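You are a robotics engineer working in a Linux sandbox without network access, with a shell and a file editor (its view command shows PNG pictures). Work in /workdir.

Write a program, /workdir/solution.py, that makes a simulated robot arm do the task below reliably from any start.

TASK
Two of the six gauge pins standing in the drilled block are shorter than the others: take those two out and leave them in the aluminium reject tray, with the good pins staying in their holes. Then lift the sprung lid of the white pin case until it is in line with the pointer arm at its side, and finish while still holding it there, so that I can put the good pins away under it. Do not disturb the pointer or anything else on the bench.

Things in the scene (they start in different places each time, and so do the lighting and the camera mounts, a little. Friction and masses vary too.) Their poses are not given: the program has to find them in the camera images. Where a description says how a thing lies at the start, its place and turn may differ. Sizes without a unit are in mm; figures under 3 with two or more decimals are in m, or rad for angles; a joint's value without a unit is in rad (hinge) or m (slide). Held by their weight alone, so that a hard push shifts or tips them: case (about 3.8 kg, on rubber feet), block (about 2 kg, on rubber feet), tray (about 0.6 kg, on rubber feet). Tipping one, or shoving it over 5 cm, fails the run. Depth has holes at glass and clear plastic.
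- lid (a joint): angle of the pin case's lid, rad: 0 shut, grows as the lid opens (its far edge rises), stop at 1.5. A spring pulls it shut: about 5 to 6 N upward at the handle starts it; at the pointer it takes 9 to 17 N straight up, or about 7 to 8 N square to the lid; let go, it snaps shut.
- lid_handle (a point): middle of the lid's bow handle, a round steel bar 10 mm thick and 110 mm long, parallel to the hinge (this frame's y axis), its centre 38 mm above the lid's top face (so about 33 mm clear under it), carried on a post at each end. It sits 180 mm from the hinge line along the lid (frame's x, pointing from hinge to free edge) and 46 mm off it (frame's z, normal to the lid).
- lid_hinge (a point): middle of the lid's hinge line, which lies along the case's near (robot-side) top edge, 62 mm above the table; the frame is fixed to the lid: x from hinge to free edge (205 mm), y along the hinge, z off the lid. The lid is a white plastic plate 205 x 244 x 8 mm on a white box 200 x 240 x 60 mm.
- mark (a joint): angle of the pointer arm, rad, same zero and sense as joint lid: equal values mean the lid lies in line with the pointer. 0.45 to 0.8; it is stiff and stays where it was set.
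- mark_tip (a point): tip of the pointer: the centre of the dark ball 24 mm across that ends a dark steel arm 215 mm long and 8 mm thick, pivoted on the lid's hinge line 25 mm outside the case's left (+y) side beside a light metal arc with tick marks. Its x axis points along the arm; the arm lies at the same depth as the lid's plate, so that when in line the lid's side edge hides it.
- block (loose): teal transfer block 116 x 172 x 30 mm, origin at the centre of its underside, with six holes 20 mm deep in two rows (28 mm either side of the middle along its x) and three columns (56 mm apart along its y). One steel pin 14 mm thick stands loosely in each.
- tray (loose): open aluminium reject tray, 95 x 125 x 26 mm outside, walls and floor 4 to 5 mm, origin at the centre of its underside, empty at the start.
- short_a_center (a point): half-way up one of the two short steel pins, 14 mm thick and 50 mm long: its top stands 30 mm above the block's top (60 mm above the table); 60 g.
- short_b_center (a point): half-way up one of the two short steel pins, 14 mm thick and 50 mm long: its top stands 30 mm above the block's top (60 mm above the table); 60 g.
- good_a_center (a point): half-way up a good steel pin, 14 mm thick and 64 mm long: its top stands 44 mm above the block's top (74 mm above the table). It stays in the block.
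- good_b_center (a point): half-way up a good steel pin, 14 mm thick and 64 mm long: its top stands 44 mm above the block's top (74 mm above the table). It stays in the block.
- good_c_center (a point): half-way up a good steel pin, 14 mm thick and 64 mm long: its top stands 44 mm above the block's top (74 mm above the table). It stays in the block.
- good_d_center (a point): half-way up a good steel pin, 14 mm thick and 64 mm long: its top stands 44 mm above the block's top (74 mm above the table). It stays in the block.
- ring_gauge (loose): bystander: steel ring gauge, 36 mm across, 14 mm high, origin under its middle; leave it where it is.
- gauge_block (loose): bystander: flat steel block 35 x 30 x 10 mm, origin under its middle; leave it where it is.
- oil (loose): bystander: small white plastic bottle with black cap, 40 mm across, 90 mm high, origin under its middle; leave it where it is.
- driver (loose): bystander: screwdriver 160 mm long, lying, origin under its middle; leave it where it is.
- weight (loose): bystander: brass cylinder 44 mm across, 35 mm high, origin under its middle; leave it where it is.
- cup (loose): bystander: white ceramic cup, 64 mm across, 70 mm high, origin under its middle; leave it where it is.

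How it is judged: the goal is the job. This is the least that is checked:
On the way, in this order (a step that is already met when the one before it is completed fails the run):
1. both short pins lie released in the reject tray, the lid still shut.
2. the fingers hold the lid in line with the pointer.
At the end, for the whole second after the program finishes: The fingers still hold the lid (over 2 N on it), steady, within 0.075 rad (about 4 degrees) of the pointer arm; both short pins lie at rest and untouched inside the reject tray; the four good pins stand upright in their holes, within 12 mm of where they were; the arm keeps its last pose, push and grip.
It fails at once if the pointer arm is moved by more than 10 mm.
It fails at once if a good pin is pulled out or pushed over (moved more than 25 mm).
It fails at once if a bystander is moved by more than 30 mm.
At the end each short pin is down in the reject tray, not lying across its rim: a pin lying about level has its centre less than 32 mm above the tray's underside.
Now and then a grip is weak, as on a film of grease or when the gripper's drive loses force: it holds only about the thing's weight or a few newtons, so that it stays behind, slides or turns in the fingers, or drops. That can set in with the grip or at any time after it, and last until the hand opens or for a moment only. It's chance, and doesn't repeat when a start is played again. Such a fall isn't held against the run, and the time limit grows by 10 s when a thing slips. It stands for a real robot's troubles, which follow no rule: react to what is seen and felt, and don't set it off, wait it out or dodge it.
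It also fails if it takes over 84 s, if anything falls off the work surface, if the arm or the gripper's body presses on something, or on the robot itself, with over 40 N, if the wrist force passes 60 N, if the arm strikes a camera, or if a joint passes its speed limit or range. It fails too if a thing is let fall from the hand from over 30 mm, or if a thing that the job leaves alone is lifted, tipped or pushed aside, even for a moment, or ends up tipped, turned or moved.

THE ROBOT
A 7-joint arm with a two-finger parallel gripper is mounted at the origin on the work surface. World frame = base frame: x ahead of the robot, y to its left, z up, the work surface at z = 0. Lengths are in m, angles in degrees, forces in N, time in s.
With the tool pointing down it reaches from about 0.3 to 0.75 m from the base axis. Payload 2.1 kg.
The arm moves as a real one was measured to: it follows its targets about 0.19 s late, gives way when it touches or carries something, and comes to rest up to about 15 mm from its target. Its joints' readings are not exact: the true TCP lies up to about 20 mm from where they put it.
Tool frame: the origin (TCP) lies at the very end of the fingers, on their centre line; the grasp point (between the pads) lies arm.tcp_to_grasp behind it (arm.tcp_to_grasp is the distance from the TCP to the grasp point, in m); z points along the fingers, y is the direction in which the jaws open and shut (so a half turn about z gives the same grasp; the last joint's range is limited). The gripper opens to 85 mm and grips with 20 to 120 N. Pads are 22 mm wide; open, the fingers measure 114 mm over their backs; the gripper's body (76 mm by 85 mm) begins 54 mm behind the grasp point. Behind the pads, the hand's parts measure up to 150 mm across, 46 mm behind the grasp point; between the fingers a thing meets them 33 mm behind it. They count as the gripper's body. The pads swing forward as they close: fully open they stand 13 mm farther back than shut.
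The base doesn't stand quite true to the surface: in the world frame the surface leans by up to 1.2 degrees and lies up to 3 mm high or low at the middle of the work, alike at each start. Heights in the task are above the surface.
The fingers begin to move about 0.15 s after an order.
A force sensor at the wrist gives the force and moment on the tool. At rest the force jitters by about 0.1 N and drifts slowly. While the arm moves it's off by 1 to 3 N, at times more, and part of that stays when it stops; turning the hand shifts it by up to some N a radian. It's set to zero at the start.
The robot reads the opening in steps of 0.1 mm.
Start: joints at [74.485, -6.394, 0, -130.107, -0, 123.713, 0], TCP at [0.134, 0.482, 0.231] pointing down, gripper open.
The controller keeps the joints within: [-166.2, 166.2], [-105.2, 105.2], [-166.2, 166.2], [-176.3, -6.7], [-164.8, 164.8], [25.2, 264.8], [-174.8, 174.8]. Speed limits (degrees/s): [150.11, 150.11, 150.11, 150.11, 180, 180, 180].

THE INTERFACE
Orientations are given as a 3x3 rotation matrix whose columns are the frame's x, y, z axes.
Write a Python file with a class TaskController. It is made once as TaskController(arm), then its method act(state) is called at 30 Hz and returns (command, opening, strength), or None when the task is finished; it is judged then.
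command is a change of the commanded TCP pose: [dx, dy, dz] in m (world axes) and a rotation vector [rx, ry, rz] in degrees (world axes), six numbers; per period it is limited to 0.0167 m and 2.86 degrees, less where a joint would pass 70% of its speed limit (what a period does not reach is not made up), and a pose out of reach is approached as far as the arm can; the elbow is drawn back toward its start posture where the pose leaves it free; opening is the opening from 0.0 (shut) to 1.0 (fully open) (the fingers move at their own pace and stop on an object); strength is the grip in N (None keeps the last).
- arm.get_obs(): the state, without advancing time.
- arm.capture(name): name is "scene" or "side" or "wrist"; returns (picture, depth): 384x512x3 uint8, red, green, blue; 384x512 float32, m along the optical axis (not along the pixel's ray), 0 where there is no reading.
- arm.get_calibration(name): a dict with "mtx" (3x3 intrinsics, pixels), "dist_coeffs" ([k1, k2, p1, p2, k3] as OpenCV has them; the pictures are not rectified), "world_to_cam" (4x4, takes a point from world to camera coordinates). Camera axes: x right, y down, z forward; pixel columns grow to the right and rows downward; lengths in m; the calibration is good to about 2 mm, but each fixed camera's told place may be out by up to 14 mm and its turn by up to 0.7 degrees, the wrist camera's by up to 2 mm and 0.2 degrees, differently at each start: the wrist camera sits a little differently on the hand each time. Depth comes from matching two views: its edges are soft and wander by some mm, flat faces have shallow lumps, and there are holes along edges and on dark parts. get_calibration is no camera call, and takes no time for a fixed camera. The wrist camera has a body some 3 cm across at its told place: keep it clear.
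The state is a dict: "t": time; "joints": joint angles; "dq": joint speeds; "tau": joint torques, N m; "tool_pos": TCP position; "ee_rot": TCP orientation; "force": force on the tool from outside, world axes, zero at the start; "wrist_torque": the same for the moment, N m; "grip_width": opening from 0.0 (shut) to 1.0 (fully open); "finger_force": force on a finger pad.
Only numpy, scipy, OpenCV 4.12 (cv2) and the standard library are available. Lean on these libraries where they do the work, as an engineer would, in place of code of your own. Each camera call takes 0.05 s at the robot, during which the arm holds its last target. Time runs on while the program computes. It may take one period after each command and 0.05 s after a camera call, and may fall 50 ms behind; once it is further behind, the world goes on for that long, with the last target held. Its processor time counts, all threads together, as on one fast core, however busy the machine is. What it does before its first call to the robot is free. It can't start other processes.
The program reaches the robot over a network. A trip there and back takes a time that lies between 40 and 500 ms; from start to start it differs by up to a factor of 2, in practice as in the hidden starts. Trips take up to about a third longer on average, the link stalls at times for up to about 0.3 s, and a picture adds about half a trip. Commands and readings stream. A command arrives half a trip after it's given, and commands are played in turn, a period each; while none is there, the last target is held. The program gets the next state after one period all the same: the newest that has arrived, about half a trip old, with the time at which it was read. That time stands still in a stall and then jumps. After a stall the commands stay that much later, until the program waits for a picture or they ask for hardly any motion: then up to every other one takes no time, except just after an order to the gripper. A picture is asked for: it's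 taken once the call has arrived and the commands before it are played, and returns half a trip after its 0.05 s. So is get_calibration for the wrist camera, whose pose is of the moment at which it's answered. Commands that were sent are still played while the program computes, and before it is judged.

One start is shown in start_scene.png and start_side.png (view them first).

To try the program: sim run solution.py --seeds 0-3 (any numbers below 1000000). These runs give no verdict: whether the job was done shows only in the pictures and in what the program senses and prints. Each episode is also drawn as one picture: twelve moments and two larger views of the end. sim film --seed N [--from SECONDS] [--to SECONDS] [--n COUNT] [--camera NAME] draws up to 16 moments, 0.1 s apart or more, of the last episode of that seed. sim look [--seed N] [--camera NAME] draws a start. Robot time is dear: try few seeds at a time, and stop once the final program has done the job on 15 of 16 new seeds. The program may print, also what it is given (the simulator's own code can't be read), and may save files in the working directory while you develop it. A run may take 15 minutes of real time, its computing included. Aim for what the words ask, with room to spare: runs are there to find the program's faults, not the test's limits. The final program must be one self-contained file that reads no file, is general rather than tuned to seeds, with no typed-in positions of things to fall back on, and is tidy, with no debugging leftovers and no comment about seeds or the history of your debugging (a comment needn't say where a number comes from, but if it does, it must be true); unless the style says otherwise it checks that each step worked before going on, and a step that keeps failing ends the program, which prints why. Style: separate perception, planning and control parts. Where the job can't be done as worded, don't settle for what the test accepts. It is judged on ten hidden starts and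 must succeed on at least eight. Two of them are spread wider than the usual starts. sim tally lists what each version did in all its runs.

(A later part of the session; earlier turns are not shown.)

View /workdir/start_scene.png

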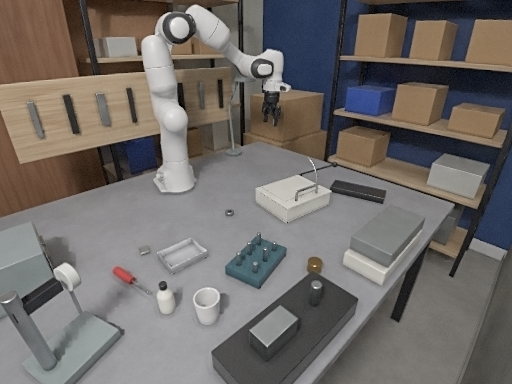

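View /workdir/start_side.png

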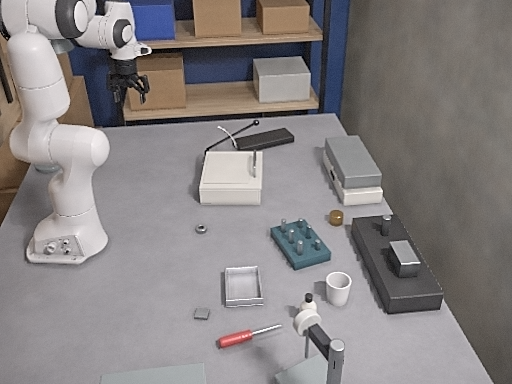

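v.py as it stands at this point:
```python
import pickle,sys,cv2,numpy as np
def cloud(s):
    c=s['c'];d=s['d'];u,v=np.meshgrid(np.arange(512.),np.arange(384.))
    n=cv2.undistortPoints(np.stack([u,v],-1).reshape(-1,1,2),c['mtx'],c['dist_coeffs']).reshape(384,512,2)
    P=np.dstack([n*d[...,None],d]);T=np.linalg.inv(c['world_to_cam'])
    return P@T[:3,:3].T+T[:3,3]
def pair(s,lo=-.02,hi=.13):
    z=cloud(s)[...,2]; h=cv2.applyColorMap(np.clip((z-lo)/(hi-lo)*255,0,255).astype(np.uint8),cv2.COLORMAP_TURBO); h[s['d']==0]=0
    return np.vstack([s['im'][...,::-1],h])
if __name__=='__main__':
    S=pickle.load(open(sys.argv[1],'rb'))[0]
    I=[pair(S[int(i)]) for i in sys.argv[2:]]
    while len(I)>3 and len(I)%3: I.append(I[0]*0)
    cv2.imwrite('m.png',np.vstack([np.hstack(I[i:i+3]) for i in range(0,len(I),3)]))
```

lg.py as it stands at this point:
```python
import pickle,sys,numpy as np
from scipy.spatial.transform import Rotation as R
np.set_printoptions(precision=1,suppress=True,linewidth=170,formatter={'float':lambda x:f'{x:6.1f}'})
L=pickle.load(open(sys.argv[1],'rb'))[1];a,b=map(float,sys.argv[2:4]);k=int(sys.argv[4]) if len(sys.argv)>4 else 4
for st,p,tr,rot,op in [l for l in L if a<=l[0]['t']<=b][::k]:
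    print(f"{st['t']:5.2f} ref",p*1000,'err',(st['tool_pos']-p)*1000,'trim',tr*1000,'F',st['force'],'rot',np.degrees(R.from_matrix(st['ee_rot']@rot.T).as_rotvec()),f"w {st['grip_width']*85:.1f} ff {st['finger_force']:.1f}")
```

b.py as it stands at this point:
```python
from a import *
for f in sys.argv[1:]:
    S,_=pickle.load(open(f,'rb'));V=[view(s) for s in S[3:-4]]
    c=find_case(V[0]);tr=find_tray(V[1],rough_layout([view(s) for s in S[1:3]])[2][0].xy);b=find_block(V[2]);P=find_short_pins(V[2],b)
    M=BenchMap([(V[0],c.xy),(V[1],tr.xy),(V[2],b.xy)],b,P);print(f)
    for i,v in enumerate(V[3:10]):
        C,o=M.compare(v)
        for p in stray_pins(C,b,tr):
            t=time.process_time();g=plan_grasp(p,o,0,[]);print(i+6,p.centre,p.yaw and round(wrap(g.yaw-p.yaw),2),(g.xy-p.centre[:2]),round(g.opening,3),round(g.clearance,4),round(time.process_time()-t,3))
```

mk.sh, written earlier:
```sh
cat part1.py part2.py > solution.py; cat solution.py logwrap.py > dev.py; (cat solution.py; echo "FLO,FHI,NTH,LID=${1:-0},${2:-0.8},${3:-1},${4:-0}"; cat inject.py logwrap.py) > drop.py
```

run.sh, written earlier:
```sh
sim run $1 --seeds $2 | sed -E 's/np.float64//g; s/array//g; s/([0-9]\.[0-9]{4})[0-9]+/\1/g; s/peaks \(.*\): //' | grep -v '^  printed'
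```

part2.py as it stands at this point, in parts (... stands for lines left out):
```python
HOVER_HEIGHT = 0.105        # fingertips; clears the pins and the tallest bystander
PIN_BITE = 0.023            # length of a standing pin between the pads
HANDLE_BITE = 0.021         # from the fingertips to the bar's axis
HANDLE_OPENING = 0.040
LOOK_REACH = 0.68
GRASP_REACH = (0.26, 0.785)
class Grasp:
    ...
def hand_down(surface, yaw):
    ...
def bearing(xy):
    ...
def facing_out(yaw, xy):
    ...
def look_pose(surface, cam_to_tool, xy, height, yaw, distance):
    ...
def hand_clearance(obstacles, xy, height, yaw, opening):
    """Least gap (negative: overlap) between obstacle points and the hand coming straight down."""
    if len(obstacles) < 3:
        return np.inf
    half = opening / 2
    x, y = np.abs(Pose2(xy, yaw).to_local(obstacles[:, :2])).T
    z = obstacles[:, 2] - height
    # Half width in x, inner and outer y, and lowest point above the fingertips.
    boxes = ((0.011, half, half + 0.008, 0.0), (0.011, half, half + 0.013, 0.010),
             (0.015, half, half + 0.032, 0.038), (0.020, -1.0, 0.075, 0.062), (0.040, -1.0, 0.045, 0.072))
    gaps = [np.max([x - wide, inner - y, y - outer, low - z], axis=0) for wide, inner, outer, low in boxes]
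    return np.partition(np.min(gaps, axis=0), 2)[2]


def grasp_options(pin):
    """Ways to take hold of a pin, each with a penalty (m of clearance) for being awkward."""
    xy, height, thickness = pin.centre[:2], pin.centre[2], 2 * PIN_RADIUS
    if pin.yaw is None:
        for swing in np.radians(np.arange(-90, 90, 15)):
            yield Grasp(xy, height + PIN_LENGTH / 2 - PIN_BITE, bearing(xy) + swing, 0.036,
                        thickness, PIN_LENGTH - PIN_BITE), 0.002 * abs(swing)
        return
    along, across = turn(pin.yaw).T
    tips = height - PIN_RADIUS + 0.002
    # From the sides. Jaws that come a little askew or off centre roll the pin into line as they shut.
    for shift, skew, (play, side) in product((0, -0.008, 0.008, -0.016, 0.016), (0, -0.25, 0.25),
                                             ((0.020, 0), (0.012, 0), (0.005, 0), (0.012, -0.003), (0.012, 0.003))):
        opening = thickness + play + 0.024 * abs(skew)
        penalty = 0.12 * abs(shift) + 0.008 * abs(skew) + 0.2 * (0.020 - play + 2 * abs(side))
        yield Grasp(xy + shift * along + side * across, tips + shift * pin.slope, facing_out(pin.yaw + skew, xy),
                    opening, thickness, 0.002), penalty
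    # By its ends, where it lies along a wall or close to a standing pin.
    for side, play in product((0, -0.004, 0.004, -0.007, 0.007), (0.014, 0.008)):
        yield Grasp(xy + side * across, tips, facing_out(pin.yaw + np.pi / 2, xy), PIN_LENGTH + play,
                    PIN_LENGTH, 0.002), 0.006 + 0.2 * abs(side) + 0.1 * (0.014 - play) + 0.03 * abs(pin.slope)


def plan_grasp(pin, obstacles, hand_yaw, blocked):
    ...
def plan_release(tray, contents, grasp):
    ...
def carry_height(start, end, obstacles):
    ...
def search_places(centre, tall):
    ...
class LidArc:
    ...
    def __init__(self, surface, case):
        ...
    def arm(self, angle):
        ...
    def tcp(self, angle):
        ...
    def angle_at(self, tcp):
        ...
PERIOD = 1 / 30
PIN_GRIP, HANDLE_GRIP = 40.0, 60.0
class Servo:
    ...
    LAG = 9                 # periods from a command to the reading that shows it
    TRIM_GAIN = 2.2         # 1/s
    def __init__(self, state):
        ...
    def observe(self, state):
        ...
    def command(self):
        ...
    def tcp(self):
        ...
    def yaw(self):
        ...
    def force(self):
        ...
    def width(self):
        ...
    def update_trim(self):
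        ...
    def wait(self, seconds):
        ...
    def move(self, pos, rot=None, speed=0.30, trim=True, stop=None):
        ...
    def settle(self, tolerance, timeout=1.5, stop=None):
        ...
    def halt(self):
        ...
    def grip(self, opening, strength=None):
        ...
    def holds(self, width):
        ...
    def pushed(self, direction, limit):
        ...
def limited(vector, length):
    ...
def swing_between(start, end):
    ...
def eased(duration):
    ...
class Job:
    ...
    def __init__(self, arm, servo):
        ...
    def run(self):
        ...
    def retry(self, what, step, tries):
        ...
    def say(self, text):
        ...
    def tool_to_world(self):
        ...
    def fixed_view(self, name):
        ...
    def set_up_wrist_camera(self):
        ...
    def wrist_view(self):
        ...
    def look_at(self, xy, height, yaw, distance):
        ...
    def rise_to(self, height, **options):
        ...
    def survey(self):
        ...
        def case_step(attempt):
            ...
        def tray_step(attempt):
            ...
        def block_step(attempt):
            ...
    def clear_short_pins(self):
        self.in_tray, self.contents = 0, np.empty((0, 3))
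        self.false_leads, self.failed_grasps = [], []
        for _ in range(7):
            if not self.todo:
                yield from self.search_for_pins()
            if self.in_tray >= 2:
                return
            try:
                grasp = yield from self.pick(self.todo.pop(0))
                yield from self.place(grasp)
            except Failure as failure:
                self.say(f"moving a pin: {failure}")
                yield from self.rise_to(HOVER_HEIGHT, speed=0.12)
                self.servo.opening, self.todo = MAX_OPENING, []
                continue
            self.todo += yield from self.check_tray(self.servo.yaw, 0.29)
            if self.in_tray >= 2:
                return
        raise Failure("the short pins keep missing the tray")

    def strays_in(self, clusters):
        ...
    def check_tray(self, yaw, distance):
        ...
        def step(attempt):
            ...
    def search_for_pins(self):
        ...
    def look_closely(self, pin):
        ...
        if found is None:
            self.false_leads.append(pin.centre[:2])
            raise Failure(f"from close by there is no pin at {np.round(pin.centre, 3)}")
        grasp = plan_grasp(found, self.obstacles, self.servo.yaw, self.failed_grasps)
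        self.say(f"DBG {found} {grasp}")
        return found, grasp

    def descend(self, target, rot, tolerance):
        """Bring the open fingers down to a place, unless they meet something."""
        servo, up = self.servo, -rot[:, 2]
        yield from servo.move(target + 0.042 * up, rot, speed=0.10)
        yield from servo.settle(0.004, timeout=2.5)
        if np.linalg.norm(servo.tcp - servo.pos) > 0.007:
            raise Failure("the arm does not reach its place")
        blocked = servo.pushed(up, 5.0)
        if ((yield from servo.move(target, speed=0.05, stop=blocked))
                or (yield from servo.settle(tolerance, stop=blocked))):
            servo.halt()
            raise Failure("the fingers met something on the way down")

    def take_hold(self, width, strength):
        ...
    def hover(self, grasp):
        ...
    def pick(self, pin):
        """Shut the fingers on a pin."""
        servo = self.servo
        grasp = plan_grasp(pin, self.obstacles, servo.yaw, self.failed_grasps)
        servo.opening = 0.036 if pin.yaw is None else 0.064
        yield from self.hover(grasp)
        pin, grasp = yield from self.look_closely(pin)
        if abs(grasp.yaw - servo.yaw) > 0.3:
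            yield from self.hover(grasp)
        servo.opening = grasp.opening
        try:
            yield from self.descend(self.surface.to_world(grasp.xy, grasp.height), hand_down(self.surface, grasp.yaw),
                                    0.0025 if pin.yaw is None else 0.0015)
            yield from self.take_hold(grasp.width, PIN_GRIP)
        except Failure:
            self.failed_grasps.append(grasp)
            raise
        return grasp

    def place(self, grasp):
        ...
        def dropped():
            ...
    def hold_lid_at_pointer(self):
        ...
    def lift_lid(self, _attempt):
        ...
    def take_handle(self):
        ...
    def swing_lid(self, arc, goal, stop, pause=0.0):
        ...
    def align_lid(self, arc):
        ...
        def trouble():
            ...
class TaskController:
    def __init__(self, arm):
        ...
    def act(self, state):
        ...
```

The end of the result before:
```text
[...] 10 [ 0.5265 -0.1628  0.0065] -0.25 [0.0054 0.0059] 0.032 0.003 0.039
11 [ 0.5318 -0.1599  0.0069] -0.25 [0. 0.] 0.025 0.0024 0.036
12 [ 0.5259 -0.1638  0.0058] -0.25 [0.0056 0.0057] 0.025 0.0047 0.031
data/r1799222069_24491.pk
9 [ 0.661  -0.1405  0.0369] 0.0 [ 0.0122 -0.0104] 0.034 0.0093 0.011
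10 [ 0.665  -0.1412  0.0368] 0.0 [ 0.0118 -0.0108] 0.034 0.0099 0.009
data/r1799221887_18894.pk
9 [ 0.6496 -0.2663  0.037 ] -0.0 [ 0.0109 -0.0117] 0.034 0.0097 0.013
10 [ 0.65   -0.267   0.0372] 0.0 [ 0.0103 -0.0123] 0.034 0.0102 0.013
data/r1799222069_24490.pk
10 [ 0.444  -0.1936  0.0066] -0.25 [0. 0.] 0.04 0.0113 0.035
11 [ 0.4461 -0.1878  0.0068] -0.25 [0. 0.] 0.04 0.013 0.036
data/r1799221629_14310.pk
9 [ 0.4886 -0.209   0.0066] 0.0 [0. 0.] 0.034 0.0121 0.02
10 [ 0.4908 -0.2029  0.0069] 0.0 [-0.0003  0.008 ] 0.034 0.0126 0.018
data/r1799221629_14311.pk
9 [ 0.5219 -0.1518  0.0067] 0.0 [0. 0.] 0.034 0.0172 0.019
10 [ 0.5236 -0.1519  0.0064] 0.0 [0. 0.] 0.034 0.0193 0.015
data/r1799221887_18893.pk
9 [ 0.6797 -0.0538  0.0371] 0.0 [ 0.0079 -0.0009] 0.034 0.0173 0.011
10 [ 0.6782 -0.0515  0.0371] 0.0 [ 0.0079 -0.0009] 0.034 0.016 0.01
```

```bash
cd /workdir; sh mk.sh 1.36 1.4 2 0; sh run.sh drop.py 14; sh mk.sh 0.5 1.3 1 0; sh run.sh drop.py 16-19
```

```text
seed 14: ran (53.25 s, 1.12 s of it while the program computed)
  {'wrist_N': 14.02, 'joint_speed': 0.48}
    [  7.4 s] found everything; the pointer stands at 0.764 rad
    [  9.2 s] DBG Pin(centre=([ 0.5877, -0.0814,  0.0352]), yaw=None, slope=0.0, in_hole=True) , height=(0.0372), yaw=(-0.6612), opening=0.036 clr=(0.0217))
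    [ 12.0 s] DBG carry 0.093 [0.    0.024] -0.48 0.0236
    [ 18.2 s] 1 pin(s) in the tray
    [ 20.2 s] DBG Pin(centre=([ 0.6439, -0.0793 ,  0.0353]), yaw=None, slope=0.0, in_hole=True) , height=(0.0373), yaw=(-0.6462), opening=0.036 clr=(0.0210))
    [ 23.4 s] DBG carry 0.135 [-0.    -0.024] -0.46 0.0234
    [ 24.7 s] INJECT pin at 1.33
    [ 25.2 s] moving a pin: it slipped out of the fingers
    [ 28.5 s] DBG Pin(centre=([ 0.5525, -0.1864,  0.0062]), yaw=(1.4629), slope=(-0.0110), in_hole=False) , height=(0.0012), yaw=(-0.1078), opening=0.058 clr=(0.0005))
    [ 33.5 s] DBG carry 0.091 [-0.    -0.024] 1.57 0.0015
    [ 40.9 s] 2 pin(s) in the tray
    [ 49.9 s] DBG lid 0.615 kin 0.609
    [ 51.6 s] DBG lid 0.761 kin 0.757
    [ 51.6 s] holding the lid at 0.761 rad
    data/r1799222360_32563.pk
1 run
seed 16: ran (54.69 s, 1.72 s of it while the program computed)
  {'wrist_N': 25.79, 'joint_speed': 0.6}
    [  7.7 s] found everything; the pointer stands at 0.722 rad
    [  9.1 s] DBG Pin(centre=([ 0.4867, -0.2529,  0.0355]), yaw=None, slope=0.0, in_hole=True) , height=(0.0375), yaw=(-0.4792), opening=0.036 clr=(0.0210))
    [ 12.0 s] DBG carry 0.093 [ 0.    -0.024] -0.56 0.0234
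    [ 12.6 s] INJECT pin at 0.67
    [ 13.2 s] moving a pin: it slipped out of the fingers
    [ 16.6 s] DBG Pin(centre=([ 0.5404, -0.2408,  0.0354]), yaw=None, slope=0.0, in_hole=True) , height=(0.0374), yaw=(-0.4192), opening=0.036 clr=(0.0175))
    [ 19.4 s] DBG carry 0.092 [ 0.    -0.024] -0.50 0.0234
    [ 24.8 s] 1 pin(s) in the tray
    [ 26.6 s] moving a pin: from close by there is no pin at [ 0.432 -0.244  0.02 ]
    [ 30.1 s] DBG Pin(centre=([ 0.4166, -0.1992,  0.0069]), yaw=(-2.7593), slope=(0.0136), in_hole=False) , height=(0.0020), yaw=(0.1321), opening=0.04 clr=(-0.0003))
    [ 32.6 s] moving a pin: the fingers met something on the way down
    [ 36.7 s] DBG Pin(centre=([ 0.4174, -0.1992,  0.0067 ]), yaw=(-2.7561), slope=(0.0106), in_hole=False) , height=(0.0016), yaw=(0.3853), opening=0.034 clr=(-0.0007))
    [ 39.3 s] moving a pin: the fingers met something on the way down
    [ 43.4 s] DBG Pin(centre=([ 0.4158, -0.1999,  0.0067]), yaw=(-2.7885), slope=(-0.0114), in_hole=False) , height=(0.0017), yaw=(0.3530), opening=0.034 clr=(-0.0019))
    [ 45.9 s] moving a pin: the fingers met something on the way down
    [ 50.0 s] DBG Pin(centre=([ 0.4171, -0.1992,  0.0068]), yaw=(-2.7779), slope=(-0.0057), in_hole=False) , height=(0.0017), yaw=(0.1136), opening=0.04 clr=(-0.0005))
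    [ 52.3 s] moving a pin: the fingers met something on the way down
    Giving up: the short pins keep missing the tray
    data/r1799222486_1165.pk
seed 17: ran (52.94 s, 1.18 s of it while the program computed)
  {'wrist_N': 10.68, 'joint_speed': 0.49}
    [  8.3 s] found everything; the pointer stands at 0.531 rad
    [ 10.1 s] DBG Pin(centre=([ 0.6291, -0.3005,  0.0356]), yaw=None, slope=0.0, in_hole=True) , height=(0.0376), yaw=(-0.4456), opening=0.036 clr=(0.0147))
    [ 12.9 s] DBG carry 0.136 [-0.    -0.024] -0.47 0.0237
    [ 13.5 s] INJECT pin at 0.63
    [ 14.1 s] moving a pin: it slipped out of the fingers
    [ 16.8 s] DBG Pin(centre=([ 0.6475, -0.2454,  0.0356]), yaw=None, slope=0.0, in_hole=True) , height=(0.0376), yaw=(-1.1476), opening=0.036 clr=(0.0162))
    [ 19.7 s] DBG carry 0.136 [0.    0.024] -1.17 0.0270
    [ 26.5 s] 1 pin(s) in the tray
    [ 28.6 s] DBG Pin(centre=([ 0.6109, -0.2966,  0.0369]), yaw=(2.7439), slope=(-0.0224), in_hole=False) , height=(0.0319), yaw=(-0.3976), opening=0.034 clr=(0.0165))
    [ 32.2 s] DBG carry 0.135 [-0.    -0.024] -1.57 0.0070
    [ 39.7 s] 2 pin(s) in the tray
    [ 49.5 s] DBG lid 0.392 kin 0.387
    [ 51.2 s] DBG lid 0.525 kin 0.522
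    [ 51.2 s] holding the lid at 0.525 rad
    data/r1799222486_1170.pk
seed 18: ran (52.61 s, 1.24 s of it while the program computed)
  {'wrist_N': 11.07, 'joint_speed': 0.43}
    [  8.4 s] found everything; the pointer stands at 0.758 rad
    [ 10.1 s] DBG Pin(centre=([ 0.6926, -0.1373,  0.0356]), yaw=None, slope=0.0, in_hole=True) , height=(0.0376), yaw=(-0.4575), opening=0.036 clr=(0.0184))
    [ 12.9 s] DBG carry 0.135 [-0.     0.024] -0.54 0.0234
    [ 13.4 s] INJECT pin at 0.53
    [ 13.9 s] moving a pin: it slipped out of the fingers
    [ 17.0 s] DBG Pin(centre=([ 0.6602, -0.0290,  0.0352]), yaw=None, slope=0.0, in_hole=True) , height=(0.0372), yaw=(-0.3057), opening=0.036 clr=(0.0193))
    [ 20.0 s] DBG carry 0.135 [-0.     0.024] -0.38 0.0234
    [ 26.5 s] 1 pin(s) in the tray
    [ 28.5 s] DBG Pin(centre=([ 0.6708, -0.1345,  0.0370]), yaw=(2.9618), slope=(-0.0003), in_hole=False) , height=(0.0320), yaw=(-0.4297), opening=0.04 clr=(0.0123))
    [ 31.6 s] DBG carry 0.135 [ 0.    -0.024] -1.57 0.0070
    [ 39.4 s] 2 pin(s) in the tray
    [ 49.4 s] DBG lid 0.610 kin 0.612
    [ 51.0 s] DBG lid 0.752 kin 0.755
    [ 51.0 s] holding the lid at 0.752 rad
    data/r1799222486_1169.pk
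seed 19: ran (53.45 s, 1.24 s of it while the program computed)
  {'wrist_N': 11.23, 'joint_speed': 0.41}
    [  8.0 s] found everything; the pointer stands at 0.721 rad
    [  9.8 s] DBG Pin(centre=([ 0.6659, -0.1355,  0.0349 ]), yaw=None, slope=0.0, in_hole=True) , height=(0.0369), yaw=(-0.4625), opening=0.036 clr=(0.0144))
    [ 12.6 s] DBG carry 0.135 [0.    0.024] -0.41 0.0238
    [ 13.8 s] INJECT pin at 1.27
    [ 14.3 s] moving a pin: it slipped out of the fingers
    [ 17.2 s] DBG Pin(centre=([ 0.6570, -0.0831,  0.0350]), yaw=None, slope=0.0, in_hole=True) , height=(0.0370), yaw=(-0.1258), opening=0.036 clr=(0.0191))
    [ 19.9 s] DBG carry 0.135 [0.    0.024] -0.07 0.0258
    [ 26.4 s] 1 pin(s) in the tray
    [ 28.1 s] DBG Pin(centre=([ 0.5189, -0.1976,  0.0061]), yaw=(-2.8309), slope=(0.0067), in_hole=False) , height=(0.0011), yaw=(0.3106), opening=0.034 clr=(0.0131))
    [ 31.8 s] DBG carry 0.114 [ 0.    -0.024] -1.57 0.0070
    [ 40.0 s] 2 pin(s) in the tray
    [ 50.1 s] DBG lid 0.562 kin 0.565
    [ 51.8 s] DBG lid 0.713 kin 0.718
    [ 51.8 s] holding the lid at 0.713 rad
    data/r1799222486_1172.pk
4 run
```

```bash
cd /workdir; python3 v.py data/r*_1165.pk 9 10 12; python3 lg.py data/r*_1165.pk 31.5 33.2 3;  python3 lg.py data/r*_1165.pk 38.6 39.8 3; python3 lg.py data/r*_1165.pk 45.2 46.4 3;python3 lg.py data/r*_1165.pk 51.6 52.8 3; python3 lg.py data/r*32563.pk 30 34 6
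```

View /workdir/m.png

```text
31.52 ref [ 407.6 -201.3   52.6] err [  -3.6    0.1    2.6] trim [   2.0   -1.5   -0.2] F [  -0.4    0.3   -0.1] rot [   0.3    0.4    0.9] w 40.0 ff 0.0
31.62 ref [ 407.6 -201.3   52.6] err [  -2.6   -0.4    3.3] trim [   2.7   -1.4   -0.8] F [  -0.6    0.4    0.3] rot [   0.3    0.3    0.8] w 40.0 ff 0.0
31.73 ref [ 407.6 -201.3   52.6] err [  -1.9   -0.7    3.7] trim [   3.2   -1.3   -1.6] F [  -0.4    0.3    0.1] rot [   0.2    0.2    0.8] w 40.0 ff 0.0
31.82 ref [ 407.6 -201.3   52.6] err [  -1.3   -1.0    3.7] trim [   3.5   -1.1   -2.4] F [  -0.7    0.4    0.1] rot [   0.2    0.2    0.7] w 40.0 ff 0.0
31.93 ref [ 407.6 -201.3   51.0] err [  -1.1   -1.1    4.7] trim [   3.7   -0.9   -3.2] F [  -0.7    0.4    0.4] rot [   0.2    0.2    0.7] w 40.0 ff 0.0
32.02 ref [ 407.8 -201.4   46.9] err [  -1.0   -1.1    8.1] trim [   3.9   -0.6   -3.8] F [  -0.4    0.1    0.4] rot [   0.2    0.2    0.7] w 40.0 ff 0.0
32.12 ref [ 408.0 -201.5   41.0] err [  -0.9   -1.0   12.9] trim [   4.1   -0.3   -4.1] F [  -0.9    0.4    0.5] rot [   0.2    0.2    0.7] w 40.0 ff 0.0
32.23 ref [ 408.3 -201.7   34.0] err [  -0.7   -0.7   17.9] trim [   4.1   -0.1   -4.2] F [  -0.7   -0.4    0.5] rot [   0.2    0.2    0.7] w 40.0 ff 0.0
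32.33 ref [ 408.5 -201.8   26.8] err [  -0.5   -0.4   21.4] trim [   4.0    0.1   -4.2] F [  -0.5    0.2    0.8] rot [   0.1    0.1    0.7] w 40.0 ff 0.0
32.42 ref [ 408.8 -202.0   20.1] err [  -0.5    0.0   22.6] trim [   4.0    0.3   -4.2] F [  -0.3    0.5    0.2] rot [   0.1    0.0    0.7] w 40.0 ff 0.0
32.52 ref [ 409.0 -202.1   14.7] err [  -0.8    0.4   21.1] trim [   3.9    0.3   -4.2] F [  -0.9    0.4    0.8] rot [   0.1    0.0    0.7] w 40.0 ff 0.0
32.62 ref [ 408.5 -201.7   30.2] err [   0.0   -0.0   -0.6] trim [   4.0    0.3   -4.2] F [ -13.6    4.7   37.5] rot [   0.1    0.0    0.7] w 40.0 ff 20.4
32.73 ref [ 408.2 -201.5   37.6] err [   0.0   -0.1   -7.4] trim [   4.0    0.3   -4.3] F [  -6.8    2.5   16.5] rot [   0.1    0.0    0.7] w 40.0 ff 8.1
32.83 ref [ 407.7 -201.2   51.3] err [   0.7   -0.5  -20.9] trim [   4.1    0.3   -4.5] F [  -7.3    2.5    9.8] rot [   0.0   -0.0    0.7] w 40.0 ff 4.8
32.92 ref [ 407.1 -200.8   68.5] err [   1.5   -0.9  -37.9] trim [   4.0    0.3   -4.6] F [  -4.0    1.2    2.1] rot [   0.0   -0.0    0.7] w 40.0 ff 1.3
33.02 ref [ 406.4 -200.4   86.2] err [   4.6   -2.3  -53.4] trim [   3.7    0.4   -4.6] F [  -1.1    0.7   -0.5] rot [  -0.1   -0.3    0.7] w 40.0 ff 0.0
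33.12 ref [ 405.9 -200.1  101.5] err [   7.9   -3.6  -61.6] trim [   2.7    0.8   -4.7] F [  -0.8   -0.1   -0.6] rot [  -0.1   -0.4    0.7] w 40.0 ff 0.0
38.60 ref [ 423.3 -195.3   51.3] err [   0.4    0.3    4.6] trim [   3.5   -1.6   -4.0] F [  -0.5    0.3    0.1] rot [   0.5    0.1    0.8] w 34.1 ff 0.0
38.70 ref [ 423.5 -195.3   47.2] err [   0.2    0.4    7.4] trim [   3.4   -1.6   -4.4] F [  -0.6    0.4    0.1] rot [   0.5    0.1    0.8] w 34.1 ff 0.0
38.80 ref [ 423.7 -195.5   41.3] err [  -0.0    0.5   12.0] trim [   3.3   -1.7   -4.6] F [  -0.5    0.1    0.1] rot [   0.5    0.2    0.8] w 34.1 ff 0.0
38.90 ref [ 423.9 -195.6   34.3] err [  -0.1    0.4   16.9] trim [   3.2   -1.7   -4.6] F [  -0.8    0.5   -0.1] rot [   0.5    0.1    0.8] w 34.1 ff 0.0
39.00 ref [ 424.2 -195.8   27.1] err [  -0.1    0.4   20.6] trim [   3.1   -1.7   -4.6] F [  -0.3    0.1    0.5] rot [   0.5    0.0    0.8] w 34.1 ff 0.0
39.10 ref [ 424.4 -196.0   20.4] err [  -0.3    0.4   21.9] trim [   3.0   -1.7   -4.6] F [  -0.8   -0.2    0.9] rot [   0.4   -0.0    0.7] w 34.1 ff 0.0
39.20 ref [ 424.6 -196.1   15.0] err [  -0.7    0.6   20.6] trim [   2.9   -1.7   -4.6] F [  -1.0    0.4    0.6] rot [   0.4   -0.1    0.7] w 34.1 ff 0.0
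39.30 ref [ 423.7 -195.4   32.9] err [   0.6   -0.3   -2.2] trim [   2.9   -1.7   -4.6] F [ -12.5    5.4   26.9] rot [   0.4   -0.1    0.7] w 34.1 ff 13.2
39.40 ref [ 423.4 -195.2   42.7] err [   0.7   -0.4  -11.6] trim [   2.8   -1.7   -4.7] F [  -7.3    3.3   17.1] rot [   0.4   -0.1    0.7] w 34.1 ff 8.5
39.50 ref [ 422.8 -194.8   57.8] err [   1.4   -0.8  -26.3] trim [   2.7   -1.6   -4.8] F [  -4.8    2.4    5.6] rot [   0.4   -0.1    0.7] w 34.1 ff 2.5
39.60 ref [ 422.2 -194.4   75.4] err [   2.4   -1.3  -43.5] trim [   2.6   -1.6   -4.9] F [  -1.1    0.2   -0.4] rot [   0.4   -0.2    0.7] w 34.1 ff 0.0
39.70 ref [ 421.6 -194.0   92.5] err [   5.8   -2.9  -57.1] trim [   2.0   -1.3   -4.9] F [  -0.3    0.2   -1.1] rot [   0.2   -0.5    0.7] w 34.1 ff 0.0
39.80 ref [ 421.1 -193.7  106.2] err [   8.3   -4.1  -61.8] trim [   1.3   -1.0   -5.0] F [  -0.8    0.2   -1.6] rot [   0.2   -0.5    0.8] w 34.1 ff 0.0
45.20 ref [ 414.2 -199.0   52.5] err [   0.2   -0.6    4.0] trim [   3.0   -2.5   -3.4] F [  -0.5    0.4    0.2] rot [   0.2    0.1    0.2] w 34.1 ff 0.0
45.30 ref [ 414.3 -199.1   50.0] err [  -0.0   -0.5    5.2] trim [   3.0   -2.4   -4.1] F [  -0.5   -0.0    0.3] rot [   0.3    0.2    0.2] w 34.1 ff 0.0
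45.40 ref [ 414.5 -199.2   45.2] err [  -0.3   -0.3    8.8] trim [   3.0   -2.2   -4.5] F [  -0.4    0.2    0.1] rot [   0.3    0.3    0.2] w 34.1 ff 0.0
45.50 ref [ 414.7 -199.3   38.9] err [  -0.4   -0.2   13.7] trim [   2.9   -2.1   -4.6] F [  -0.6    0.2    0.5] rot [   0.3    0.3    0.2] w 34.1 ff 0.0
45.60 ref [ 415.0 -199.5   31.7] err [  -0.4   -0.2   18.4] trim [   2.9   -2.0   -4.6] F [  -0.6    0.4    0.3] rot [   0.3    0.2    0.2] w 34.1 ff 0.0
45.70 ref [ 415.2 -199.6   24.6] err [  -0.4   -0.1   21.4] trim [   2.8   -1.9   -4.6] F [  -0.5    0.8    0.4] rot [   0.3    0.1    0.2] w 34.1 ff 0.0
45.80 ref [ 415.5 -199.8   18.2] err [  -0.6    0.1   21.9] trim [   2.7   -1.8   -4.6] F [  -0.5    0.1    0.7] rot [   0.2    0.1    0.2] w 34.1 ff 0.0
45.90 ref [ 415.6 -199.9   13.4] err [  -1.0    0.4   19.6] trim [   2.8   -1.7   -4.6] F [  -0.8    0.1   -0.0] rot [   0.3    0.1    0.2] w 34.1 ff 0.0
46.00 ref [ 414.4 -199.4   35.3] err [   0.4   -0.3   -4.2] trim [   2.7   -1.7   -4.6] F [  -6.7    3.4   13.1] rot [   0.2    0.0    0.2] w 34.1 ff 6.2
46.10 ref [ 414.0 -199.1   47.2] err [   0.8   -0.5  -16.1] trim [   2.7   -1.7   -4.7] F [  -6.5    2.4   15.8] rot [   0.2    0.0    0.2] w 34.1 ff 7.9
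46.20 ref [ 413.4 -198.8   63.4] err [   1.6   -0.9  -32.0] trim [   2.6   -1.6   -4.9] F [  -4.8    2.0    5.8] rot [   0.2   -0.0    0.2] w 34.1 ff 2.9
46.30 ref [ 412.7 -198.4   81.2] err [   3.5   -1.9  -48.7] trim [   2.3   -1.5   -4.9] F [  -0.9    0.2   -0.5] rot [   0.2   -0.2    0.2] w 34.1 ff 0.0
46.40 ref [ 412.1 -198.0   97.4] err [   6.8   -3.6  -59.9] trim [   1.5   -1.1   -4.9] F [  -0.8    0.0   -0.9] rot [   0.0   -0.4    0.2] w 34.1 ff 0.0
51.62 ref [ 400.7 -204.1   48.4] err [  -1.5    0.9    7.4] trim [   2.5   -2.4   -1.7] F [  -0.4    0.2    0.4] rot [   0.1    0.3    0.9] w 40.0 ff 0.0
51.73 ref [ 400.9 -204.2   43.0] err [  -1.1    0.7   12.8] trim [   2.7   -2.6   -2.4] F [  -0.5    0.2    0.3] rot [   0.1    0.3    0.9] w 40.0 ff 0.0
51.83 ref [ 401.2 -204.4   36.3] err [  -0.8    0.6   18.4] trim [   2.8   -2.6   -2.9] F [  -0.6    0.4    0.5] rot [   0.1    0.3    0.9] w 40.0 ff 0.0
51.92 ref [ 401.4 -204.5   29.1] err [  -0.6    0.5   22.7] trim [   2.8   -2.7   -2.9] F [  -0.8    0.4    0.9] rot [   0.1    0.2    0.9] w 40.0 ff 0.0
52.02 ref [ 401.7 -204.7   22.1] err [  -0.6    0.5   24.4] trim [   2.7   -2.7   -2.9] F [  -0.5    0.4    0.5] rot [   0.0    0.1    0.9] w 40.0 ff 0.0
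52.12 ref [ 401.9 -204.8   16.2] err [  -0.8    0.6   23.5] trim [   2.7   -2.7   -2.9] F [  -1.0    0.8   -0.2] rot [   0.0    0.1    0.9] w 40.0 ff 0.0
52.23 ref [ 402.1 -204.9   12.1] err [  -1.0    0.7   20.1] trim [   2.7   -2.7   -2.9] F [  -0.7    0.8    0.5] rot [   0.0    0.1    0.9] w 40.0 ff 0.0
52.33 ref [ 400.9 -204.1   34.4] err [   0.4   -0.5   -4.3] trim [   2.7   -2.7   -2.9] F [  -4.8    4.8   12.6] rot [   0.0    0.1    0.9] w 40.0 ff 5.8
52.42 ref [ 400.5 -203.8   46.3] err [   1.0   -0.7  -16.2] trim [   2.6   -2.6   -3.0] F [  -5.2    3.2   14.1] rot [  -0.0    0.1    0.9] w 40.0 ff 7.1
52.52 ref [ 399.9 -203.5   62.7] err [   1.8   -1.2  -32.3] trim [   2.5   -2.5   -3.1] F [  -3.6    2.4    4.3] rot [  -0.0    0.1    0.9] w 40.0 ff 2.2
52.62 ref [ 399.2 -203.1   80.6] err [   4.0   -2.4  -48.8] trim [   2.2   -2.3   -3.2] F [  -0.5    0.6   -0.5] rot [  -0.1   -0.1    0.9] w 40.0 ff 0.0
52.73 ref [ 398.6 -202.7   97.0] err [   7.2   -4.1  -59.4] trim [   1.2   -1.8   -3.2] F [  -0.6    0.6   -1.1] rot [  -0.2   -0.3    0.9] w 40.0 ff 0.0
30.01 ref [ 543.9 -184.7   55.3] err [  -1.5    1.2    5.5] trim [   5.2    1.4    0.2] F [  -0.3    0.3   -0.4] rot [  -0.6    0.5    1.2] w 58.0 ff 0.0
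30.21 ref [ 543.9 -184.7   55.3] err [   0.9    0.4    5.8] trim [   5.2    1.1   -2.4] F [  -0.2    0.1    0.2] rot [  -0.7    0.3    1.2] w 58.0 ff 0.0
30.41 ref [ 543.9 -184.7   55.3] err [   0.8    0.1    3.0] trim [   4.8    1.0   -4.3] F [  -0.4   -0.1    0.3] rot [  -0.6    0.5    1.2] w 58.0 ff 0.0
30.61 ref [ 543.9 -184.7   55.3] err [  -0.1    0.1    0.2] trim [   4.7    0.9   -4.9] F [   0.0   -0.2    0.1] rot [  -0.5    0.8    1.1] w 58.0 ff 0.0
30.81 ref [ 544.1 -184.8   49.6] err [  -0.7    0.2    4.7] trim [   4.8    0.9   -4.6] F [   0.1    0.0   -0.1] rot [  -0.5    0.8    1.1] w 58.0 ff 0.0
31.01 ref [ 544.6 -185.1   36.7] err [  -0.8    0.4   16.2] trim [   5.0    0.9   -4.3] F [  -0.1    0.3    0.7] rot [  -0.5    0.8    1.1] w 58.0 ff 0.0
31.21 ref [ 545.1 -185.4   22.8] err [  -1.0    0.7   22.1] trim [   5.0    0.9   -4.3] F [  -0.4    0.6    0.6] rot [  -0.5    0.7    1.1] w 58.0 ff 0.0
31.41 ref [ 545.5 -185.6   14.0] err [  -1.5    0.8   16.6] trim [   5.3    0.7   -4.2] F [  -0.4    0.5    0.1] rot [  -0.5    0.7    1.2] w 58.0 ff 0.0
31.61 ref [ 545.5 -185.7   13.3] err [  -1.2    0.5    4.0] trim [   5.8    0.5   -4.2] F [  -0.3    0.4   -0.3] rot [  -0.5    0.8    1.2] w 58.0 ff 0.0
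31.81 ref [ 545.5 -185.7   13.3] err [  -0.1    0.0   -1.4] trim [   6.0    0.5   -4.1] F [  -0.2    0.5   -0.4] rot [  -0.5    0.9    1.2] w 58.0 ff 0.0
32.01 ref [ 545.5 -185.7   13.3] err [   1.6   -0.5   -0.7] trim [   5.6    0.6   -3.6] F [   0.1    0.3   -0.1] rot [  -0.5    0.8    1.2] w 58.0 ff 0.0
32.21 ref [ 545.5 -185.7   13.3] err [   2.1   -0.7   -0.4] trim [   4.7    0.9   -3.4] F [  -0.4    0.1    0.1] rot [  -0.5    0.7    1.1] w 58.0 ff 0.0
32.41 ref [ 545.5 -185.7   13.3] err [   2.1   -0.7   -0.4] trim [   3.8    1.2   -3.2] F [  -0.2    0.1    0.0] rot [  -0.5    0.7    1.1] w 58.0 ff 0.0
32.61 ref [ 545.5 -185.7   13.3] err [   2.1   -0.6   -0.4] trim [   2.9    1.5   -3.0] F [  -0.1    0.2    0.0] rot [  -0.5    0.7    1.1] w 58.0 ff 0.0
32.81 ref [ 545.5 -185.7   13.3] err [   2.1   -0.7   -0.4] trim [   1.9    1.7   -2.8] F [  -0.2    0.2    0.0] rot [  -0.5    0.7    1.1] w 58.0 ff 0.0
33.01 ref [ 545.5 -185.7   13.3] err [   2.1   -0.7   -0.4] trim [   1.1    2.0   -2.7] F [  -0.1    0.2   -0.1] rot [  -0.5    0.7    1.1] w 58.0 ff 0.0
33.21 ref [ 545.5 -185.7   13.3] err [   2.1   -0.7   -0.4] trim [   1.1    2.0   -2.7] F [  -0.1    0.2   -0.0] rot [  -0.5    0.7    1.1] w 58.0 ff 0.0
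33.41 ref [ 545.5 -185.7   13.3] err [   2.5   -0.8    0.2] trim [   1.1    2.0   -2.7] F [  -0.3    0.1   -0.7] rot [  -0.5    0.6    1.1] w 47.9 ff 41.2
33.61 ref [ 545.3 -185.5   18.3] err [   2.5   -0.9   -4.9] trim [   1.1    2.0   -2.7] F [  -0.1   -0.0   -0.4] rot [  -0.5    0.7    1.1] w 47.9 ff 41.3
33.81 ref [ 544.5 -185.1   39.6] err [   3.3   -1.4  -26.1] trim [   1.1    2.0   -2.7] F [   0.1   -0.3   -0.2] rot [  -0.5    0.6    1.1] w 47.9 ff 41.3
```

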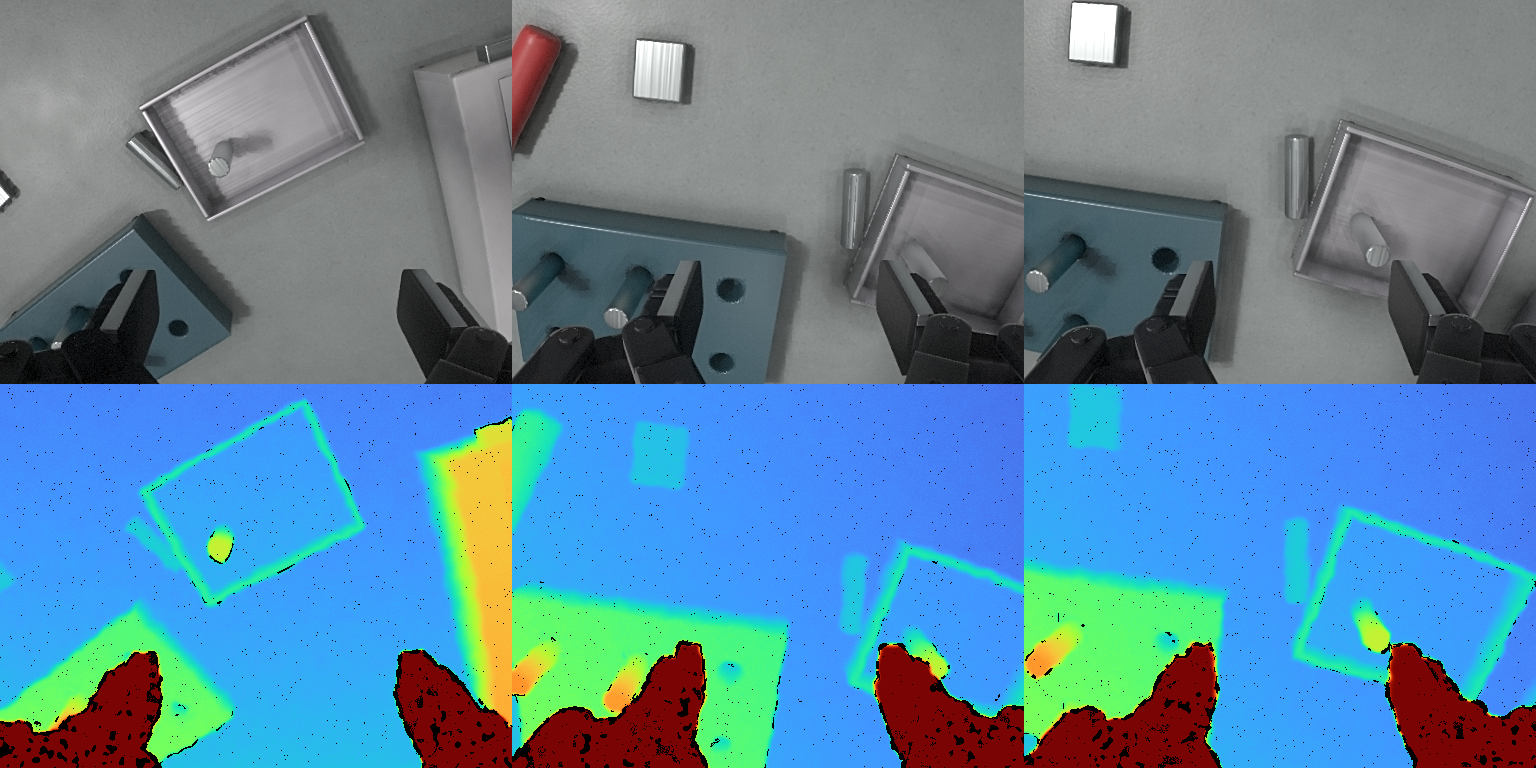

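```bash
cd /workdir; python3 - <<'E'
def rep(a,b,n=1):
    global s
    assert s.count(a)>=1,a
    s=s.replace(a,b)
s=open('part2.py').read()
rep("""    return np.partition(np.min(gaps, axis=0), 2)[2]""","""    gaps = np.min(gaps, axis=0)
    # Overlap is summed over the points, or a thin wall right under a finger would hardly count.
    return np.partition(gaps, 2)[2] + 0.2 * gaps[gaps < 0].sum()""")
rep("""    for side, play in product((0, -0.004, 0.004, -0.007, 0.007), (0.014, 0.008)):
        yield Grasp(xy + side * across, tips, facing_out(pin.yaw + np.pi / 2, xy), PIN_LENGTH + play,
                    PIN_LENGTH, 0.002), 0.006 + 0.2 * abs(side) + 0.1 * (0.014 - play) + 0.03 * abs(pin.slope)
""","""    for side, skew, play in product((0, -0.003, 0.003, -0.006, 0.006, -0.008, 0.008), (0, -0.15, 0.15, -0.3, 0.3),
                                    (0.014, 0.009)):
        if abs(side) + PIN_LENGTH / 2 * abs(skew) < 0.0115:      # both ends still meet the pads
            penalty = 0.006 + 0.2 * abs(side) + 0.008 * abs(skew) + 0.1 * (0.014 - play) + 0.03 * abs(pin.slope)
            yield Grasp(xy + side * across, tips, facing_out(pin.yaw + np.pi / 2 + skew, xy), PIN_LENGTH + play,
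                        PIN_LENGTH, 0.002), penalty
""")
rep("def descend(self, target, rot, tolerance):","def descend(self, target, rot, tolerance, speed=0.05):")
rep("servo.move(target, speed=0.05, stop=blocked)","servo.move(target, speed=speed, stop=blocked)")
rep("0.0025 if pin.yaw is None else 0.0015)","0.0025 if pin.yaw is None else 0.002, 0.05 if grasp.clearance > 0.006 else 0.02)")
rep("for _ in range(7):","for _ in range(8):")
open('part2.py','w').write(s)
E
sh mk.sh 0.665 0.68 1 0; OMP_NUM_THREADS=1 python3 b.py data/r*_1165.pk data/r*26807.pk data/r*32563.pk; sh run.sh drop.py 16
```

```text
data/r1799222486_1165.pk
6 [ 0.4195 -0.4094  0.0162] 0.0 [0. 0.] 0.034 0.0163 0.019
7 [ 0.4326 -0.2454  0.0198] 0.0 [-0.0074 -0.003 ] 0.034 0.0136 0.036
9 [ 0.4161 -0.1995  0.0069] 1.42 [ 0.0018 -0.0057] 0.064 0.0062 0.035
10 [ 0.4114 -0.4133  0.0181] -0.0 [ 0.008  -0.0004] 0.034 0.0133 0.019
10 [ 0.4196 -0.2027  0.0066] 1.27 [ 0.0011 -0.0028] 0.064 0.0062 0.035
11 [ 0.4201 -0.2044  0.0068] 1.27 [ 0.0012 -0.0028] 0.064 0.0058 0.032
12 [ 0.4173 -0.2005  0.0069] 1.27 [ 0.0011 -0.0028] 0.064 0.0066 0.033
data/r1799222155_26807.pk
9 [ 0.5321 -0.1606  0.0066] -0.25 [ 0.0022 -0.0021] 0.032 0.0034 0.05
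10 [ 0.5265 -0.1628  0.0065] -0.25 [0.0054 0.0059] 0.032 0.003 0.051
11 [ 0.5318 -0.1599  0.0069] -1.27 [0. 0.] 0.064 0.0058 0.052
12 [ 0.5259 -0.1638  0.0058] -0.25 [0.0056 0.0057] 0.025 0.0047 0.044
data/r1799222360_32563.pk
7 [ 0.439  -0.4413  0.0136] -0.0 [0. 0.] 0.034 inf 0.003
9 [ 0.5548 -0.1902  0.0067] 1.57 [-0.0079  0.0009] 0.064 0.0017 0.054
10 [ 0.5524 -0.1868  0.0064] -1.42 [-0.006   0.0007] 0.064 0.0014 0.06
seed 16: ran (48.13 s, 1.18 s of it while the program computed)
  {'wrist_N': 13.64, 'joint_speed': 0.43}
    [  7.6 s] found everything; the pointer stands at 0.721 rad
    [  9.1 s] DBG Pin(centre=([ 0.4863, -0.2530,  0.0354]), yaw=None, slope=0.0, in_hole=True) , height=(0.0374), yaw=(-0.4798), opening=0.036 clr=(0.0208))
    [ 11.9 s] DBG carry 0.092 [ 0.    -0.024] -0.56 0.0234
    [ 12.5 s] INJECT pin at 0.67
    [ 13.1 s] moving a pin: it slipped out of the fingers
    [ 16.5 s] DBG Pin(centre=([ 0.5404, -0.2406,  0.0355]), yaw=None, slope=0.0, in_hole=True) , height=(0.0375), yaw=(-0.4189), opening=0.036 clr=(0.0171))
    [ 19.3 s] DBG carry 0.096 [ 0.    -0.024] -0.50 0.0234
    [ 24.9 s] 1 pin(s) in the tray
    [ 26.8 s] DBG Pin(centre=([ 0.4957, -0.2503  ,  0.0554]), yaw=None, slope=0.0, in_hole=False) , height=(0.0574), yaw=(-0.4676), opening=0.036 clr=(0.0207))
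    [ 29.5 s] DBG carry 0.116 [-0.     0.024] -0.55 0.0236
    [ 35.3 s] 2 pin(s) in the tray
    [ 44.8 s] DBG lid 0.573 kin 0.570
    [ 46.4 s] DBG lid 0.713 kin 0.712
    [ 46.4 s] holding the lid at 0.713 rad
    data/r1799222652_6909.pk
1 run
```

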